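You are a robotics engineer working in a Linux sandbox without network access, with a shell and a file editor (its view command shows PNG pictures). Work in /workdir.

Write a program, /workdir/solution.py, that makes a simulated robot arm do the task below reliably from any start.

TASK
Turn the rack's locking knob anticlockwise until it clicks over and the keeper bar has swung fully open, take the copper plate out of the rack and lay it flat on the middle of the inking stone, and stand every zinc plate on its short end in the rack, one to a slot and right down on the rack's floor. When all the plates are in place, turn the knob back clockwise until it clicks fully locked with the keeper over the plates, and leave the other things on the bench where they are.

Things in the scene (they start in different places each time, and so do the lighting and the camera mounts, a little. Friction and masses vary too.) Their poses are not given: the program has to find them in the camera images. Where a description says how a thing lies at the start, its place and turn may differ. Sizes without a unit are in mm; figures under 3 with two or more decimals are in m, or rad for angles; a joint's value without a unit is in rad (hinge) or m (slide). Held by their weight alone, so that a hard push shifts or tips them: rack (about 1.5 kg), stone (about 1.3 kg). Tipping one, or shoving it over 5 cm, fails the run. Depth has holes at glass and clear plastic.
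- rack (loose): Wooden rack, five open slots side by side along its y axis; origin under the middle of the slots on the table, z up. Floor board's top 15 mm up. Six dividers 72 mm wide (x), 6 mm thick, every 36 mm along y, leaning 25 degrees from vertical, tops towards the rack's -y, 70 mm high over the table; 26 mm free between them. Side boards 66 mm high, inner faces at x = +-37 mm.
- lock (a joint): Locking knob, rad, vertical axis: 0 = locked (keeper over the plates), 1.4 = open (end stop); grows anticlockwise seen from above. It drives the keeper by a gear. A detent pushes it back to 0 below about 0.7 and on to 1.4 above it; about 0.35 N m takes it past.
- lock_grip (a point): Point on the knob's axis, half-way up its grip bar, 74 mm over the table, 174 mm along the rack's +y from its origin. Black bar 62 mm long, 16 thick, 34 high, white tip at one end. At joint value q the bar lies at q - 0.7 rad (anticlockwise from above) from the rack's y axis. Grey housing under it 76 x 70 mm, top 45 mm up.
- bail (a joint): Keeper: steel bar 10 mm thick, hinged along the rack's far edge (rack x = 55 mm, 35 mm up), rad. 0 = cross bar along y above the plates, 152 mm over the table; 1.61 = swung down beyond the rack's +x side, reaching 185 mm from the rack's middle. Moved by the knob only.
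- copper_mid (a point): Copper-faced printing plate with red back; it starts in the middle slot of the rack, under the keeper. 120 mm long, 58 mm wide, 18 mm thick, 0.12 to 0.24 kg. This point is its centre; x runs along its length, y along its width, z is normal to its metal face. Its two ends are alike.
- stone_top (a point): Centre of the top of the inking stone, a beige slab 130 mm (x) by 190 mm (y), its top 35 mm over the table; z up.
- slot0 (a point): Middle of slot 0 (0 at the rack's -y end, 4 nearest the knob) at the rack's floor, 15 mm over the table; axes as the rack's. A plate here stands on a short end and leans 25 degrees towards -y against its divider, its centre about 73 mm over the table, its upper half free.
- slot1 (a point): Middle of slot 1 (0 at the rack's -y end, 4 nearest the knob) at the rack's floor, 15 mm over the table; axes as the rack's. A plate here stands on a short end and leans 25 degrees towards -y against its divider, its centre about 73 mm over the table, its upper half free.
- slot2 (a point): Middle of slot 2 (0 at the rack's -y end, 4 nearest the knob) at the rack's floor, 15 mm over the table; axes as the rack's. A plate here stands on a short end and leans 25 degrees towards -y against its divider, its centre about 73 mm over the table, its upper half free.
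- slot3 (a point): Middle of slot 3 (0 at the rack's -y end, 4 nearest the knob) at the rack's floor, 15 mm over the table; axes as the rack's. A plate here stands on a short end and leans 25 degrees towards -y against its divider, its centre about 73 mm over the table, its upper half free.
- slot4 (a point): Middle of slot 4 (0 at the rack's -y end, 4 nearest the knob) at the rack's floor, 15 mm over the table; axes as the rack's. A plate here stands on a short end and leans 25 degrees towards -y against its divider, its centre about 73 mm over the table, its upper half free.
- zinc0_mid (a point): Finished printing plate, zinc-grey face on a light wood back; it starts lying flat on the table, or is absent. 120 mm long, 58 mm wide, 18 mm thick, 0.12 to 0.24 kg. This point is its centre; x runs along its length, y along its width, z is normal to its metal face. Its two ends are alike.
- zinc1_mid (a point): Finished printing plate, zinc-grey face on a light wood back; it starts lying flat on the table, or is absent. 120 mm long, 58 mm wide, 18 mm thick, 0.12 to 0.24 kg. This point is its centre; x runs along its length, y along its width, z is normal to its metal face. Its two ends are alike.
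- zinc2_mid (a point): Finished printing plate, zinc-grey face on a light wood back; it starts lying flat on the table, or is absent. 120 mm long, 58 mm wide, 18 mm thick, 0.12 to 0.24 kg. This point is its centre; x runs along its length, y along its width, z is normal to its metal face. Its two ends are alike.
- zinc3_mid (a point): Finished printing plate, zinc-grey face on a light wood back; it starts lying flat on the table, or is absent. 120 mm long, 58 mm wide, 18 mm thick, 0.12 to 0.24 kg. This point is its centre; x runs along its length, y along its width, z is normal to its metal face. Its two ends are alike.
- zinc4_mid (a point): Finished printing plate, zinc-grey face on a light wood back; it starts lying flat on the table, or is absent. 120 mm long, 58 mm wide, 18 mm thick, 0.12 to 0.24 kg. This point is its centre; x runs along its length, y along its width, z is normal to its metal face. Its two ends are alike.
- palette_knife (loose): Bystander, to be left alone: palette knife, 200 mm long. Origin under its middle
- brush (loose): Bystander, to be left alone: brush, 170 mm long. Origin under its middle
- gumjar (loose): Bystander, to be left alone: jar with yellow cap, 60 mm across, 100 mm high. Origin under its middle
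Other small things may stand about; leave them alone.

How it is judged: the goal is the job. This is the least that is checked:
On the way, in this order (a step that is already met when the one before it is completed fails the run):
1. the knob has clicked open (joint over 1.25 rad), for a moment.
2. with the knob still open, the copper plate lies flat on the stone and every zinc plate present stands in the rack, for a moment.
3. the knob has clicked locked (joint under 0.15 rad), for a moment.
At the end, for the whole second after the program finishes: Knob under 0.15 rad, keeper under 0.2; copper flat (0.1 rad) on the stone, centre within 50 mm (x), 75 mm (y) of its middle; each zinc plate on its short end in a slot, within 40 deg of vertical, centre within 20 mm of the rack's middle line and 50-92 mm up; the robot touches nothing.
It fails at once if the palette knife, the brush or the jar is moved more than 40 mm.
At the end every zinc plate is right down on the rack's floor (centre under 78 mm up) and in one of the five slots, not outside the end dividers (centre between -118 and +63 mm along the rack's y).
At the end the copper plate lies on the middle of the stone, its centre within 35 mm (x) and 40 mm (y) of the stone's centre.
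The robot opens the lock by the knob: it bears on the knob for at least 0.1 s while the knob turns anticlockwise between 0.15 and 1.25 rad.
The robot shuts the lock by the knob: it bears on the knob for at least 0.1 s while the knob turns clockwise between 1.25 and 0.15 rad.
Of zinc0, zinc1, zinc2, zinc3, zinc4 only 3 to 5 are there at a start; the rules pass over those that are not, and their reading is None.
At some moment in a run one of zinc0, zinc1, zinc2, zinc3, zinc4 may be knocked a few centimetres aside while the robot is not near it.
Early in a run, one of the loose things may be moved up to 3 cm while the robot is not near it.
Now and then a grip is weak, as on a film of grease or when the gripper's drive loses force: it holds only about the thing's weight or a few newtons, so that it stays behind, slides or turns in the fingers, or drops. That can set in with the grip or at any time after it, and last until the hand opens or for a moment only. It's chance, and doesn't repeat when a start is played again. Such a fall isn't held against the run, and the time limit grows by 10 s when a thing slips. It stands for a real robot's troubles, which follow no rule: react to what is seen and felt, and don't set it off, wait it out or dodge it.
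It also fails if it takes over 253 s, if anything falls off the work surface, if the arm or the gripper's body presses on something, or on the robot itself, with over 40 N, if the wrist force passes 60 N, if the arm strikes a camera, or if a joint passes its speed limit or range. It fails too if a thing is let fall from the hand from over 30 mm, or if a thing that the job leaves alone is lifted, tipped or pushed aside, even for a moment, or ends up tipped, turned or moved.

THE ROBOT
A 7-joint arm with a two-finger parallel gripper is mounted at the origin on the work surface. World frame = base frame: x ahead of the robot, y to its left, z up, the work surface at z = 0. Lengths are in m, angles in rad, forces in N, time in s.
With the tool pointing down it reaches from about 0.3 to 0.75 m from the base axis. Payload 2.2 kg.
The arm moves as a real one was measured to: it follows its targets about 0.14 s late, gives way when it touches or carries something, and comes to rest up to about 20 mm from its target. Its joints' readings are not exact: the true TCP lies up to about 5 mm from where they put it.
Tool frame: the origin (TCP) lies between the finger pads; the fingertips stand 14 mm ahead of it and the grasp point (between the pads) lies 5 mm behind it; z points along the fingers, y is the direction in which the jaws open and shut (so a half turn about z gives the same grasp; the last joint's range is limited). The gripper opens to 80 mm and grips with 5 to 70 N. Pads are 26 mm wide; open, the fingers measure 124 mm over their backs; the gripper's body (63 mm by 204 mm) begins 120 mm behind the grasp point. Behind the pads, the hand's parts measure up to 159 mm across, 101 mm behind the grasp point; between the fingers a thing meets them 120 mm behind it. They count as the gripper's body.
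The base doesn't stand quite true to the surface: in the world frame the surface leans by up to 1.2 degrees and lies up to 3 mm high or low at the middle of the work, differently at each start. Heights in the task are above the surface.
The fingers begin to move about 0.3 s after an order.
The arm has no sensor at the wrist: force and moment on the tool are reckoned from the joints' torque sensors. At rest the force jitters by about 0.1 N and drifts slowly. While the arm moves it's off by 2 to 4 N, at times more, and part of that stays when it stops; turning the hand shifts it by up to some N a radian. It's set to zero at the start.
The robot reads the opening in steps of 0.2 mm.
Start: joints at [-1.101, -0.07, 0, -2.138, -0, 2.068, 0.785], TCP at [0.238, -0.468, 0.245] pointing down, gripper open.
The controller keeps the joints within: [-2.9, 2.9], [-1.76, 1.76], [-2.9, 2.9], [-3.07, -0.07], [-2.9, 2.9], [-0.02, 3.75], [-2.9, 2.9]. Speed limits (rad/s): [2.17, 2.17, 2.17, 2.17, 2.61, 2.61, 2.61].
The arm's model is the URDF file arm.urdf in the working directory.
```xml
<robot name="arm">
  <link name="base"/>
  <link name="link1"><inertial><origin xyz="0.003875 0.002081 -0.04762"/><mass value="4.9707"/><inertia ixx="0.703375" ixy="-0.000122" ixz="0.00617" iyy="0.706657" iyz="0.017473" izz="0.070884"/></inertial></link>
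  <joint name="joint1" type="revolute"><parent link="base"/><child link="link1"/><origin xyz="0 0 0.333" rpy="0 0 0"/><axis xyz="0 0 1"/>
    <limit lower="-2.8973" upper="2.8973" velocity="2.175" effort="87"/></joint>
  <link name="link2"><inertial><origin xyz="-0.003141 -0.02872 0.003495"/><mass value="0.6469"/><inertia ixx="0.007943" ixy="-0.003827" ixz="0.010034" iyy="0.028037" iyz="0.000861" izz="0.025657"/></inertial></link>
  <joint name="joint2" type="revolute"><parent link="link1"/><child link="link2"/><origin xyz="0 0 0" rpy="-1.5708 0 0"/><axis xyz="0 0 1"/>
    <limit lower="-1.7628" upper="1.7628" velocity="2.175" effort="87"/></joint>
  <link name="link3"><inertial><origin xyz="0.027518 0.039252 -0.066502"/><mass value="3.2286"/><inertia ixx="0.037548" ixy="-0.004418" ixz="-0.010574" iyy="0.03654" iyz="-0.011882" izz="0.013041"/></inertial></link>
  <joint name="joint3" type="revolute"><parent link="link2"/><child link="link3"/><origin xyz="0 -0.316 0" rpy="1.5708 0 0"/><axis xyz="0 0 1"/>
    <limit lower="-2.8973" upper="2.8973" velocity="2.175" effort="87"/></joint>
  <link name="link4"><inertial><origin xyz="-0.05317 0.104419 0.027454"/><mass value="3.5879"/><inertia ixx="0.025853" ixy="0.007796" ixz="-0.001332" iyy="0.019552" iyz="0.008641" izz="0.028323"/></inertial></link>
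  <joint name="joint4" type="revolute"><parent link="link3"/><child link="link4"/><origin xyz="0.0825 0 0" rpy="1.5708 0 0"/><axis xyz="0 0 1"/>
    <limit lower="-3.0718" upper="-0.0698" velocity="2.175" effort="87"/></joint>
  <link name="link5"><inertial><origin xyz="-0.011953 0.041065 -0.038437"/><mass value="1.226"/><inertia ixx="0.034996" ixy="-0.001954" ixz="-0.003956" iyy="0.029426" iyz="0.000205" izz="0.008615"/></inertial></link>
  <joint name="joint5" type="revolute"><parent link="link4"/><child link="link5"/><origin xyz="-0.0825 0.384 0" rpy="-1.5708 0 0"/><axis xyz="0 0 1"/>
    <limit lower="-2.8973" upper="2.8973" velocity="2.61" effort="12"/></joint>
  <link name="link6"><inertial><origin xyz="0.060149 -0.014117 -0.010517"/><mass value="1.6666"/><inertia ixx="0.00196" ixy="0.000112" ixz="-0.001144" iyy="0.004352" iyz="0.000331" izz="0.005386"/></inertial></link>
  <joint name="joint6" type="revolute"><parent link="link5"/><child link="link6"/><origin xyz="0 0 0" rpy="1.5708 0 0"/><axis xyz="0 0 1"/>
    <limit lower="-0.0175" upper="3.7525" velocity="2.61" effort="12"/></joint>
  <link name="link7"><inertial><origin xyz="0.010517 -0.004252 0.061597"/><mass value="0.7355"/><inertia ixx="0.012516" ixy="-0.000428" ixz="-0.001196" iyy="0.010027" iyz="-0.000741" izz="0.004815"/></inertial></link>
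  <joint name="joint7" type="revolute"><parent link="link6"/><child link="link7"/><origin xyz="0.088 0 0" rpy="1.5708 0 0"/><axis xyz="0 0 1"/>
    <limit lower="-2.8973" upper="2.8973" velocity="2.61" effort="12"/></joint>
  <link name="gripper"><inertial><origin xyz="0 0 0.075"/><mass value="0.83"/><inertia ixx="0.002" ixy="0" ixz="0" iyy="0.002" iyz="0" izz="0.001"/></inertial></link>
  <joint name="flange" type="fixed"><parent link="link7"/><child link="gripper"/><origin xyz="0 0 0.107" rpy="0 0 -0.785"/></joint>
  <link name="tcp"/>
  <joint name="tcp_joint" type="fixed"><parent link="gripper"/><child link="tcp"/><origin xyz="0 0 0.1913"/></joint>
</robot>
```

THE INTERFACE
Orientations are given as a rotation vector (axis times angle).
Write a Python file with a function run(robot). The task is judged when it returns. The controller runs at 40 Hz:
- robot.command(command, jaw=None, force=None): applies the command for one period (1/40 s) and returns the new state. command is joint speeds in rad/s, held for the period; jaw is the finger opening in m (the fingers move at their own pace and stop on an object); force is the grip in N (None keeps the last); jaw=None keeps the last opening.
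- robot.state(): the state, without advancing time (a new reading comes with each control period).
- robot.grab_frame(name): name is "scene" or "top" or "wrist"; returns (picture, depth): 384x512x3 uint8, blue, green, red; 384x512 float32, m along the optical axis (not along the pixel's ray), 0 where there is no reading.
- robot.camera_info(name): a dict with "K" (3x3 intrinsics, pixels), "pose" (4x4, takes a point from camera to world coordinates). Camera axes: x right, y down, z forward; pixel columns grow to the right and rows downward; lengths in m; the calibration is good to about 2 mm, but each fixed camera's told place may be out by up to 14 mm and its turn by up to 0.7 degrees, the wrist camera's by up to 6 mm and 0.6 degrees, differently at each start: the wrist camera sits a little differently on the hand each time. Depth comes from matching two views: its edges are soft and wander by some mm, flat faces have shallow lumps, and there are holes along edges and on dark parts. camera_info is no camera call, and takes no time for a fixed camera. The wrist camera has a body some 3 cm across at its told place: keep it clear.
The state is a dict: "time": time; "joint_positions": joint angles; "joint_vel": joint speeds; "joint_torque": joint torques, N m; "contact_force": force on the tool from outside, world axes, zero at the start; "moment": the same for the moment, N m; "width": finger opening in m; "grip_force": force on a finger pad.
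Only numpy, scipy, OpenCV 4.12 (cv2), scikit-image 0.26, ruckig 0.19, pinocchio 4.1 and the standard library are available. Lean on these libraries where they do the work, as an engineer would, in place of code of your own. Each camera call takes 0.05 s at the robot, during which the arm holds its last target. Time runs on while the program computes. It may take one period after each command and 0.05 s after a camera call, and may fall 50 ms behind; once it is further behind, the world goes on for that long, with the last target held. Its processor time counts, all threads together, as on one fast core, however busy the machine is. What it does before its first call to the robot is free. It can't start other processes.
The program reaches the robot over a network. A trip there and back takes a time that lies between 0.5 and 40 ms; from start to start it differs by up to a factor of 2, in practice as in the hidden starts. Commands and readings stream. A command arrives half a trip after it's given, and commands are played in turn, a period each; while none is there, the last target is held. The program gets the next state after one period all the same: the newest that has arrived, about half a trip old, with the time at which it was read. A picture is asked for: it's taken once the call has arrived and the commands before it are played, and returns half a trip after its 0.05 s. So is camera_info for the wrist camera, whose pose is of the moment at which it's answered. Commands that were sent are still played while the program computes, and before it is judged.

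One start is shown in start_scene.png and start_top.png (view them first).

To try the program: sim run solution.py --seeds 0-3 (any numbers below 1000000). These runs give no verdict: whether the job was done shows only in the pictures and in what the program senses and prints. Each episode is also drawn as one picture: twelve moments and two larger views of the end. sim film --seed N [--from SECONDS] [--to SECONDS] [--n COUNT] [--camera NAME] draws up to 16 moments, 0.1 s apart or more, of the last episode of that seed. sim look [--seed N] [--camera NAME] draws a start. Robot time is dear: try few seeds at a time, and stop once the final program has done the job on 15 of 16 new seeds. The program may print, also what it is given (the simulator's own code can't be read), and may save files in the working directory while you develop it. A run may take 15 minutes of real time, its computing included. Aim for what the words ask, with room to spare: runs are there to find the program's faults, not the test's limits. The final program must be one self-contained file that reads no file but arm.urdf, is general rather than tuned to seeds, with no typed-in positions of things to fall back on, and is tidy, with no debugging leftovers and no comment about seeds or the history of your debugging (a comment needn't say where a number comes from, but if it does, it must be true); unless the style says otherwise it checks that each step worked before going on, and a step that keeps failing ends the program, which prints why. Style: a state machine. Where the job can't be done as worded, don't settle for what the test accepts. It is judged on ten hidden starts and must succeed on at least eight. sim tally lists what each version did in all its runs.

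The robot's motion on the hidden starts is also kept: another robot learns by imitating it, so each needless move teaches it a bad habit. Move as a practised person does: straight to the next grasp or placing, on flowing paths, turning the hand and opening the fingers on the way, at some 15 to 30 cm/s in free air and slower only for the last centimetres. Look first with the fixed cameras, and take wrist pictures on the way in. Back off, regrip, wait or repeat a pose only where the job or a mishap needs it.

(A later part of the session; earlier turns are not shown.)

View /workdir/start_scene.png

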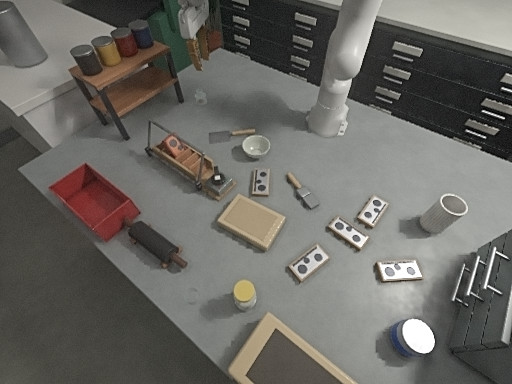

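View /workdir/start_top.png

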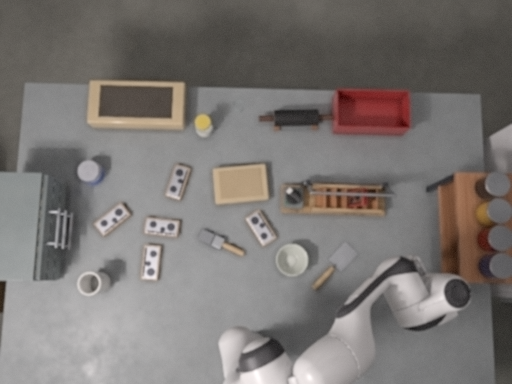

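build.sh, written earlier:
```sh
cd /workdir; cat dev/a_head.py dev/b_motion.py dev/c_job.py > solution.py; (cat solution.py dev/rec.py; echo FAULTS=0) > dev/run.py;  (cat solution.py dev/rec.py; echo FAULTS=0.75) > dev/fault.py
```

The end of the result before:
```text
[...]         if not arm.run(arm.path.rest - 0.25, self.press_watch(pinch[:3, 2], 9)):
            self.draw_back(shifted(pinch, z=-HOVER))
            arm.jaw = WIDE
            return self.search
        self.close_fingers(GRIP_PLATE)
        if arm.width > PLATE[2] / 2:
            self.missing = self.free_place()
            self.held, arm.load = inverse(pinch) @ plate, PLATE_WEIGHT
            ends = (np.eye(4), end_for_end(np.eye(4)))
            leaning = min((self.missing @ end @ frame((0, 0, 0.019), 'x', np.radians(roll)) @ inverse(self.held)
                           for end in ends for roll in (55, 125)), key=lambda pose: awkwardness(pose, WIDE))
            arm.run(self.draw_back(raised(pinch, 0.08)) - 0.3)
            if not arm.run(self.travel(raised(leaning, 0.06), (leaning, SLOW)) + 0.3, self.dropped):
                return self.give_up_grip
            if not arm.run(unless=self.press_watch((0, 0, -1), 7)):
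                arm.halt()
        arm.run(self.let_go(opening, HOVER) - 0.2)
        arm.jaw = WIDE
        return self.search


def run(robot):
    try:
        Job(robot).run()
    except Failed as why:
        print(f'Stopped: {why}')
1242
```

```bash
cd /workdir && sh dev/build.sh; wc -l solution.py; awk 'length>110{print FILENAME": "FNR": "length}' dev/a_head.py dev/b_motion.py dev/c_job.py; cat dev/a_head.py
```

```bash
cd /workdir && cat dev/b_motion.py
```

```bash
cd /workdir && head -c 29000 dev/c_job.py
```

```bash
cd /workdir && tail -c +29001 dev/c_job.py; cat dev/build.sh; sim tally
```

```text
1458 solution.py
dev/b_motion.py: 193: 115
dev/c_job.py: 11: 111
dev/c_job.py: 88: 124
dev/c_job.py: 193: 112
dev/c_job.py: 201: 114
dev/c_job.py: 277: 115
dev/c_job.py: 288: 112
dev/c_job.py: 424: 112
dev/c_job.py: 461: 118
dev/c_job.py: 502: 114
dev/c_job.py: 517: 114
dev/c_job.py: 543: 113
dev/c_job.py: 636: 113
dev/c_job.py: 650: 116
dev/c_job.py: 722: 112
"""Unlock the plate rack, lay the copper plate on the stone, rack the zinc plates, lock the rack.

The scene camera finds things roughly, the wrist camera refines them on the way in, and a state
machine (class Job) does the work and checks each step. Units are m, rad, N and s.
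"""
from collections import deque
from dataclasses import dataclass, replace

import cv2
import numpy as np
import pinocchio as pin
from scipy.optimize import least_squares
from scipy.spatial import cKDTree
from scipy.spatial.transform import Rotation

cv2.setNumThreads(1)

DT = 0.025

# Things. A plate's frame has z out of its upper face and x towards the end away from the fingers.
PLATE = np.array([0.120, 0.058, 0.018])
STONE = np.array([0.130, 0.190, 0.035])
LEAN = np.radians(25)
SLOT_Y = 0.036 * np.arange(-2, 3)
RACK_FLOOR = 0.015
KNOB_Y = 0.174
KNOB_BAR = np.array([0.062, 0.016])
KNOB_TOP = 0.090
KNOB_OPEN = 1.4
BENCH = np.array([[0.15, -0.78], [0.85, 0.78]])  # the part of the surface that is searched

# Hand, in the tool frame.
FINGERTIP = 0.014
PAD_HALF_WIDTH = 0.013
FINGER_SIDE = 0.0115  # x of the fingers' flat sides as the depth picture shows them
EYELET_Z = -0.0692    # z of the eyelet on a finger's back


class Failed(Exception):
    """A step that cannot be done; the message says why."""


# ------------------------------------------------------------------------------------ geometry

def frame(position=(0, 0, 0), axes='z', angles=0.0):
    pose = np.eye(4)
    pose[:3, :3] = Rotation.from_euler(axes, angles).as_matrix()
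    pose[:3, 3] = position
    return pose


def shifted(pose, x=0.0, y=0.0, z=0.0):
    """The pose moved along its own axes."""
    moved = pose.copy()
    moved[:3, 3] += pose[:3, :3] @ (x, y, z)
    return moved


def raised(pose, height):
    moved = pose.copy()
    moved[2, 3] += height
    return moved


def inverse(pose):
    return np.linalg.inv(pose)


def to_world(pose, points):
    return points @ pose[:3, :3].T + pose[:3, 3]


def to_local(pose, points):
    return (points - pose[:3, 3]) @ pose[:3, :3]


def distance(a, b):
    return np.linalg.norm(a[:3, 3] - b[:3, 3])


def heading(pose):
    return np.arctan2(pose[1, 0], pose[0, 0])


def wrapped(angle, period=2 * np.pi):
    return (angle + period / 2) % period - period / 2


def end_for_end(plate):
    return plate @ np.diag([-1.0, -1.0, 1.0, 1.0])


def plane_frame(origin, normal, along):
    """The frame with z along `normal` and x as near to `along` as can be."""
    y = np.cross(normal, along)
    y = y / np.linalg.norm(y)
    pose = np.eye(4)
    pose[:3] = np.column_stack([np.cross(y, normal), y, normal, origin])
    return pose


def refit_plane(plane, points, bands):
    """Move a plane's frame onto the points that lie within ever narrower bands of it."""
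    for band in bands:
        near = points[np.abs(to_local(plane, points)[:, 2]) < band]
        if len(near) < 25:
            return None
        middle = near.mean(0)
        normal = np.linalg.eigh(np.cov(near.T))[1][:, 0]
        normal *= np.sign(normal @ plane[:3, 2])
        origin = plane[:3, 3] - normal * (normal @ (plane[:3, 3] - middle))
        plane = plane_frame(origin, normal, plane[:3, 0])
    return plane


def likeliest_plane(guess, points):
    """The plane that most of the points lie in, as a frame next to `guess` (RANSAC)."""
    if len(points) < 25:
        return None
    a, b, c = np.random.default_rng(0).choice(points, (3, 80))
    normals = np.cross(b - a, c - a)
    normals /= np.linalg.norm(normals, axis=1, keepdims=True) + 1e-12
    offsets = np.abs(thinned(points, 500) @ normals.T - (a * normals).sum(1))
    best = ((offsets < 0.0012).sum(0) * (np.abs(normals @ guess[:3, 2]) > 0.8)).argmax()
    inliers = points[np.abs((points - a[best]) @ normals[best]) < 0.0015]
    plane = refit_plane(guess, inliers, (np.inf,))
    return None if plane is None else refit_plane(plane, points, (0.0015, 0.0015))


def box_distance(points, centres, halves):
    """Signed distance of each point to the nearest of some axis-aligned boxes."""
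    excess = np.abs(points[:, None] - centres) - halves
    outside = np.sqrt((np.maximum(excess, 0) ** 2).sum(2))
    return (outside + np.minimum(excess.max(2), 0)).min(1)


def grid(*axes):
    return np.stack(np.meshgrid(*axes, indexing='ij'), -1).reshape(-1, len(axes))


def thinned(points, count):
    return points[::max(1, len(points) // count)]


PLATE_OUTLINE = grid([-0.5, 0, 0.5], [-0.5, 0.5], [-0.5, 0.5]) * PLATE


def inside(pose, size, points, margin):
    """Which points lie in a box that is centred on a pose, or within a margin of it."""
    return (np.abs(to_local(pose, points)) < np.asarray(size) / 2 + margin).all(1)


# ---------------------------------------------------------------------------------- perception

class View:
    """A picture with depth, and the surface points in it that are not on a depth edge."""

    def __init__(self, picture, depth, intrinsics, pose, stride=3):
        self.picture, self.depth, self.intrinsics, self.pose = picture, depth, intrinsics, pose
        self.projection = intrinsics @ inverse(pose)[:3]
        z = depth[::stride, ::stride]
        v, u = np.mgrid[:depth.shape[0]:stride, :depth.shape[1]:stride].astype(np.float32)
        (fx, _, cx), (_, fy, cy), _ = intrinsics.tolist()
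        cloud = np.stack([(u - cx) / fx * z, (v - cy) / fy * z, z], -1)
        normals = np.cross(cloud[2:, 1:-1] - cloud[:-2, 1:-1], cloud[1:-1, 2:] - cloud[1:-1, :-2])
        normals /= np.linalg.norm(normals, axis=2, keepdims=True) + 1e-12
        cloud = cloud[1:-1, 1:-1]
        whole = cv2.erode(z, cv2.getStructuringElement(cv2.MORPH_CROSS, (3, 3)))[1:-1, 1:-1] > 0
        facing = -(normals * cloud).sum(2) > 0.25 * np.linalg.norm(cloud, axis=2)
        self.points = to_world(pose, cloud[whole & facing])
        self.normals = normals[whole & facing] @ pose[:3, :3].T

    def level(self, table, bands=(0.014, 0.006, 0.003)):
        """Fit the work surface, starting from the frame `table`; sets .table and .heights."""
        flat = self.points[(self.normals @ table[:3, 2] > 0.9) & on_bench(self.points)]
        fitted = refit_plane(table, thinned(flat, 3000), bands)
        self.table = table if fitted is None else fitted
        self.heights = to_local(self.table, self.points)[:, 2]
        return self

    def pixels(self, points):
        """Row, column and depth of world points, and whether they fall inside the picture."""
        image = points @ self.projection[:, :3].T + self.projection[:, 3]
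        z = image[..., 2]
        u, v = (np.rint(image[..., k] / np.maximum(z, 1e-3)).astype(int) for k in (0, 1))
        shown = (u >= 0) & (u < self.depth.shape[1]) & (v >= 0) & (v < self.depth.shape[0])
        return v * shown, u * shown, z, shown

    def behind(self, points):
        """How far the surface seen lies behind each point; -1 where there is no reading."""
        v, u, z, shown = self.pixels(points)
        seen = self.depth[v, u]
        return np.where(shown & (seen > 0), seen - z, -1.0)

    def rectified(self, image, plane, shape, cell, interpolation=cv2.INTER_NEAREST):
        """The image as it falls on a raster centred on `plane`, and the depth of the cells."""
        rows, columns = shape
        raster = np.array([[cell, 0, -cell * (columns - 1) / 2], [0, cell, -cell * (rows - 1) / 2],
                           [0, 0, 0], [0, 0, 1]])
        warp = self.projection @ plane @ raster
        v, u = np.ogrid[:rows, :columns]
        return (cv2.warpPerspective(image, warp, (columns, rows),
                                    flags=interpolation | cv2.WARP_INVERSE_MAP),
                warp[2, 0] * u + warp[2, 1] * v + warp[2, 2])

    def evidence(self, plane, shape, cell, tolerance):
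        """Raster on a plane: 1 where a face lies in it, -1 where one sees through, 0 if hidden."""
        seen, depth = self.rectified(self.depth, plane, shape, cell)
        camera_height = to_local(plane, self.pose[:3, 3])[2]
        height = camera_height * (1 - seen / np.maximum(depth, 1e-3)) / tolerance
        known = (seen > 0) & (depth > 0) & (height < 1.2)
        return (np.clip(2 + 1.5 * height, -1, 1) * known).astype(np.float32)

    def redness(self, plate):
        """Red over green on a plate's upper face: copper and its back are far redder than zinc."""
        spots = to_world(plate, grid(np.linspace(-0.055, 0.055, 15), np.linspace(-0.025, 0.025, 7),
                                     [PLATE[2] / 2]))
        v, u, _, _ = self.pixels(spots[np.abs(self.behind(spots)) < 0.01])
        _, green, red = self.picture[v, u].sum(0) + 1.0
        return red / green


def on_bench(points):
    return ((points[:, :2] > BENCH[0]) & (points[:, :2] < BENCH[1])).all(1)


def wrist_mount(picture, depth, intrinsics, told, opening):
    """The wrist camera's pose on the hand, put right by where it sees the open fingers."""
    view = View(picture, depth, intrinsics, told, stride=1)
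    v, u = np.nonzero((depth > 0) & (depth < 0.2))
    rays = np.column_stack([u, v, np.ones(len(u))]) @ inverse(intrinsics).T
    x, y, z = to_world(told, rays * depth[v, u, None]).T
    outward = np.abs(y) - opening / 2
    side = np.percentile(x[(outward > 0.012) & (outward < 0.022) & (z < -0.06) & (z > -0.1)], 60)
    pads = (np.abs(outward) < 0.01) & (np.abs(z + 0.055) < 0.035) & (np.abs(side - 0.0115 - x) < 0.0065)
    middle = (np.median(y[pads & (y < 0)]) + np.median(y[pads & (y > 0)])) / 2
    cell, rows, columns = 0.00025, 33, 97
    patch = plane_frame((side, middle + opening / 2 + 0.036, EYELET_Z), (1, 0, 0), (0, 0, 1))
    red = view.rectified(picture[..., 2].astype(np.float32), patch, (rows, columns), cell,
                         cv2.INTER_LINEAR)[0]
    spot = cv2.GaussianBlur(red, (0, 0), 3) - cv2.GaussianBlur(red, (0, 0), 8)
    along = (spot[10:-10].min(0).argmin() - (columns - 1) / 2) * cell
    mount = told.copy()
    mount[:3, 3] -= np.clip([side - FINGER_SIDE, middle, along], -0.007, 0.007)
    return mount


@dataclass
class Match:
    pose: np.ndarray
    cover: float    # share of the rectangle that is seen to be filled
    gaps: float     # share of it that is seen to be empty
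    spill: float    # share of a rim around it that is filled too

    @property
    def quality(self):
        return self.cover - 2 * self.gaps - self.spill


def best_rectangle(view, plane, size, reach, turns, cell, tolerance):
    """The rectangle of a given size in `plane` that best fits the view, among `turns` about z."""
    inner = np.rint(np.asarray(size[:2]) / cell / 2).astype(int)
    outer = inner + max(2, round(0.008 / cell))
    steps = int(np.ceil(reach / cell))
    side = 2 * (int(np.hypot(*outer)) + int(1.42 * steps) + 2) + 1
    raster = view.evidence(plane, (side, side), cell, tolerance)
    centre = outer + steps
    best = None
    for turn in turns:
        warp = cv2.getRotationMatrix2D((side // 2, side // 2), np.degrees(turn), 1)
        warp[:, 2] += centre - side // 2
        turned = cv2.warpAffine(raster, warp, tuple(2 * centre + 1))
        filled = np.maximum(turned, 0)
        net, core, whole = (cv2.boxFilter(image, -1, tuple(2 * half + 1), normalize=False)
                            [outer[1]:-outer[1], outer[0]:-outer[0]]
                            for image, half in ((turned, inner), (filled, inner), (filled, outer)))
        score = cv2.GaussianBlur(net - (whole - core), (0, 0), 1.5, borderType=cv2.BORDER_REPLICATE)
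        at = np.unravel_index(score.argmax(), score.shape)
        if best is None or score[at] > best[0]:
            best = score[at], turn, at, net[at], core[at], whole[at]
    _, turn, (row, column), net, core, whole = best
    area = np.prod(2 * inner + 1)
    pose = shifted(plane @ frame(angles=turn), (column - steps) * cell, (row - steps) * cell)
    return Match(pose, core / area, (core - net) / area, (whole - core) / (np.prod(2 * outer + 1) - area))


def match_rectangle(view, plane, size, reach, turn, tolerance=0.004):
    """Coarse, then fine search for a rectangular face near the origin of `plane`."""
    cell = min(0.003, size[1] / 8)
    turns = np.linspace(-turn, turn, 2 * int(np.ceil(turn / 0.1)) + 1)
    rough = best_rectangle(view, plane, size, reach, turns, cell, tolerance)
    return best_rectangle(view, rough.pose, size, 0.005, np.linspace(-0.075, 0.075, 11),
                          cell / 2.5, tolerance)


def fit_plate(view, guess, reach=0.02, turn=0.2):
    """The plate whose upper face lies about where that of `guess` does, or None."""
    face = shifted(guess, z=PLATE[2] / 2)
    near = (inside(face, (*PLATE[:2] + reach - 0.016, 0.026), view.points, 0)
            & (view.normals @ face[:3, 2] > 0.85) & (view.heights > 0.008))
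    face = likeliest_plane(face, view.points[near])
    if face is None:
        return None
    match = match_rectangle(view, face, PLATE, reach, turn)
    if match.cover < 0.3 or match.gaps > 0.12 or match.spill > 0.4:
        return None
    match.pose = shifted(match.pose, z=-PLATE[2] / 2)
    return match


def plates_among(view, chosen):
    """Every plate, however it lies, whose face is among some chosen points; the best seen first."""
    near = chosen & (view.heights > 0.008)
    points, normals = thinned(view.points[near], 1200), thinned(view.normals[near], 1200)
    offsets = points[None] - points[::8, None]
    coplanar = ((np.abs(np.einsum('ijk,ik->ij', offsets, normals[::8])) < 0.004)
                & (normals[::8] @ normals.T > 0.95) & (np.linalg.norm(offsets, axis=2) < 0.05))
    found = []
    for _ in range(8):
        if not coplanar.size or coplanar.sum(1).max() < 12:
            break
        patch = coplanar[coplanar.sum(1).argmax()].copy()
        normal = normals[patch].mean(0)
        normal /= np.linalg.norm(normal)
        face = plane_frame(points[patch].mean(0), normal, np.eye(3)[np.abs(normal).argmin()])
        rough = match_rectangle(view, face, PLATE, 0.05, np.pi / 2)
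        match = fit_plate(view, shifted(rough.pose, z=-PLATE[2] / 2), 0.01, 0.1)
        if match and to_local(view.table, to_world(match.pose, PLATE_OUTLINE))[:, 2].min() > -0.008:
            own = inside(match.pose, PLATE, view.points, 0.002)
            if chosen[own].sum() > 0.6 * own.sum():
                found.append(match)
        patch |= inside(rough.pose, PLATE * (1, 1, 0), points, 0.005)
        coplanar[:, patch] = False
    return sorted(found, key=lambda match: -match.quality)


def plate_on_edge(view, chosen):
    """A plate that stands on a long edge, found by its narrow top among chosen points, or None."""
    points = thinned(view.points[chosen & (view.heights > 0.045) & (view.normals[:, 2] > 0.7)], 300)
    for _ in range(3):
        if len(points) < 12:
            break
        tree = cKDTree(points)
        ridge = points[max(tree.query_ball_point(points, 0.045), key=len)]
        along = np.linalg.svd(ridge - ridge.mean(0), full_matrices=False)[2][0]
        up = (0, 0, 1) - along * along[2]
        top = plane_frame(ridge.mean(0), up / np.linalg.norm(up), along)
        match = match_rectangle(view, top, PLATE[::2], 0.04, 0.3, 0.005)
        if match.quality > 0.4:
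            return match.pose @ frame((0, 0, -PLATE[1] / 2), 'x', np.pi / 2)
        points = points[np.linalg.norm(points - ridge.mean(0), axis=1) > 0.05]
    return None


def slabs_on_bench(view, size, least):
    """Slabs of a given size that lie flat on the bench, the best fit first."""
    cell = 0.005
    plane = shifted(view.table, *BENCH.mean(0), size[2])
    columns, rows = (np.ptp(BENCH, axis=0) / cell).astype(int)
    raster = view.evidence(plane, (rows, columns), cell, 0.006)
    filled = cv2.blur(np.maximum(raster, 0), (int(0.8 * size[1] / cell) | 1,) * 2)
    found = []
    while filled.max() > 0.6:
        row, column = np.unravel_index(filled.argmax(), filled.shape)
        start = shifted(plane, (column - (columns - 1) / 2) * cell, (row - (rows - 1) / 2) * cell)
        match = match_rectangle(view, start, size, 0.045, np.pi / 2, 0.006)
        cv2.circle(filled, (int(column), int(row)), round(0.025 / cell), 0, -1)
        if match.quality > least:
            outline = grid([-0.5, 0.5], [-0.5, 0.5], [0])[[0, 1, 3, 2]] * size
            corners = to_local(plane, to_world(match.pose, outline))[:, :2] / cell
            cv2.fillConvexPoly(filled, np.rint(corners + (columns / 2, rows / 2)).astype(np.int32), 0)
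            if all(distance(match.pose, other.pose) > 0.04 for other in found):
                found.append(match)
    return sorted(found, key=lambda match: -match.quality)


class RackModel:
    """The rack's fixed surfaces in its own frame, and ways to find them in a view."""

    # Floor board, side boards and knob housing, as low and high corners.
    CORNERS = np.array([[[-48, -135, 0], [48, 213, 15]], [[37, -133, 0], [47, 107, 66]],
                        [[-47, -133, 0], [-37, 107, 66]], [[-38, 139, 0], [38, 209, 45]]]) / 1000
    CENTRES, HALVES = CORNERS.mean(1), np.ptp(CORNERS, axis=1) / 2
    # The dividers' upper faces are upright sheets in this leaning frame.
    LEANING = frame((0, 0, RACK_FLOOR), 'x', LEAN)
    SHEETS = shifted(LEANING, y=0.003, z=0.030)
    FEET = to_local(LEANING, grid([0], 0.036 * np.arange(-2.5, 3), [RACK_FLOOR]))

    def __init__(self):
        slope = to_world(self.SHEETS, self.FEET[:, None] + grid([-0.025, 0, 0.025], [0], [0.012, 0.025]))
        self.solid = np.vstack([
            slope.reshape(-1, 3),
            grid([-0.042, 0.042], np.linspace(-0.125, 0.1, 14), [0.066]),
            grid([-0.032, 0.032], np.linspace(0.146, 0.202, 5), [0.045]),
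            grid([-0.006, 0.006], KNOB_Y + np.array([-0.006, 0.006]), [KNOB_TOP]),
            grid(np.linspace(-0.03, 0.03, 5), [0.105, 0.118], [RACK_FLOOR])])
        self.air = np.vstack([
            grid([-0.057, 0.057], np.linspace(-0.125, 0.1, 8), [0.064]),
            grid([-0.048, 0.048], np.linspace(0.146, 0.202, 3), [0.043]),
            grid(np.linspace(-0.03, 0.03, 4), [0.128, 0.22], [0.043])])

    def outline(self, unlocked):
        """Points on the rack's tops and on its keeper, which is too thin for the scene camera."""
        reach = (0.185, 0, 0.040) if unlocked else (0, 0, 0.157)
        arm = np.linspace((0.055, 0, 0.040), reach, 14)
        keeper = [arm + (0, y, 0) for y in (-0.151, 0.123)]
        keeper += [end + grid([0], np.linspace(-0.151, 0.123, 28), [0]) for end in arm[[0, -1]]]
        return np.vstack([grid([-0.042, 0.042], np.linspace(-0.13, 0.105, 24), [0.066]),
                          grid([-0.02, 0, 0.02], KNOB_Y + np.array([-0.025, 0, 0.025]), [KNOB_TOP]), *keeper])

    def surface_distance(self, points):
        return np.minimum(
            np.abs(box_distance(points, self.CENTRES, self.HALVES)),
            box_distance(to_local(self.SHEETS, points), self.FEET, (0.036, 0, 0.030)))

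    def scores(self, view, places, yaw):
        """How well the view agrees with a rack at each of some places on the table."""
        turn = frame(angles=yaw)
        solid, air = (view.behind(to_world(view.table, places[:, None] + to_world(turn, probes)))
                      for probes in (self.solid, self.air))
        return ((np.exp(-(solid / 0.008) ** 2) - (solid > 0.018)).sum(1)
                - (np.abs(air) < 0.008).sum(1)) / len(self.solid)

    def search(self, view):
        """Look for the rack all over the bench, trying everything knob-high as its knob."""
        tops = view.points[(np.abs(view.heights - KNOB_TOP + 0.005) < 0.012) & on_bench(view.points)]
        knobs = np.unique(np.round(to_local(view.table, tops) / 0.008), axis=0) * (0.008, 0.008, 0)
        best = (-np.inf, None)
        for yaw in np.arange(-1.0, 1.01, 0.06):
            places = knobs - KNOB_Y * frame(angles=yaw)[:3, 1]
            scores = self.scores(view, places, yaw)
            if len(scores) and scores.max() > best[0]:
                best = scores.max(), view.table @ frame(places[scores.argmax()], angles=yaw)
        return None if best[1] is None else self.fit(view, best[1], 0.012)

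    def fit(self, view, guess, reach):
        """The rack's pose, searched for within `reach` of a guess, or None."""
        local = inverse(view.table) @ guess
        place, yaw = local[:3, 3] * (1, 1, 0), heading(local)
        if reach:
            steps = np.linspace(-reach, reach, 2 * round(reach / 0.006) + 1)
            shifts = grid(steps, steps, [0])
            yaws = yaw + np.linspace(-0.1, 0.1, 5)
            scores = np.array([self.scores(view, place + shifts, y) - 0.2 * abs(y - yaw) for y in yaws])
            scores -= np.linalg.norm(shifts, axis=1)
            turn, shift = np.unravel_index(scores.argmax(), scores.shape)
            place, yaw = place + shifts[shift], yaws[turn]
        rack = view.table @ frame(place, angles=yaw)
        points = to_local(rack, view.points)
        own = ((np.abs(points - (0, 0.04, 0.043)) < (0.053, 0.18, 0.031)).all(1)
               & (view.normals @ rack[:3, 1] > -0.5))
        points = thinned(points[own], 600)
        if len(points) < 80:
            return None

        def residuals(move):
            c, s = np.cos(move[2]), np.sin(move[2])
            moved = (points - (move[0], move[1], 0)) @ np.array([[c, -s, 0], [s, c, 0], [0, 0, 1]])
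            return np.r_[self.surface_distance(moved), move * (0.5, 0.5, 0.1)]

        fit = least_squares(residuals, np.zeros(3), loss='cauchy', f_scale=0.0015,
                            x_scale=(0.003, 0.003, 0.03), max_nfev=8, xtol=1e-2, ftol=1e-3)
        if np.mean(fit.fun[:-3] < 0.003) < 0.4:
            return None
        return self.centred(view, rack @ frame((fit.x[0], fit.x[1], 0), angles=fit.x[2]))

    @staticmethod
    def centred(view, rack):
        """The rack moved across onto the tops of its side boards, which the surface fit holds loosely."""
        tops = view.evidence(shifted(rack, y=-0.013, z=0.066), (230, 121), 0.001, 0.005)
        boards = np.exp(-((np.abs(np.arange(-54, 55)) - 42) / 5.0) ** 2)
        score = np.correlate(np.maximum(tops, 0).sum(0), boards, 'valid')
        return shifted(rack, x=0.001 * (score.argmax() - len(score) // 2)) if score.max() > 600 else rack


def knob_angle(view, rack):
    """The knob's joint value from the lie of its bar, or None if the bar isn't seen."""
    top = shifted(rack, y=KNOB_Y, z=KNOB_TOP) @ frame(angles=np.pi / 2)
    match = match_rectangle(view, top, KNOB_BAR, 0.006, 0.9, 0.005)
    return heading(inverse(top) @ match.pose) + KNOB_OPEN / 2 if match.cover > 0.4 else None
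```

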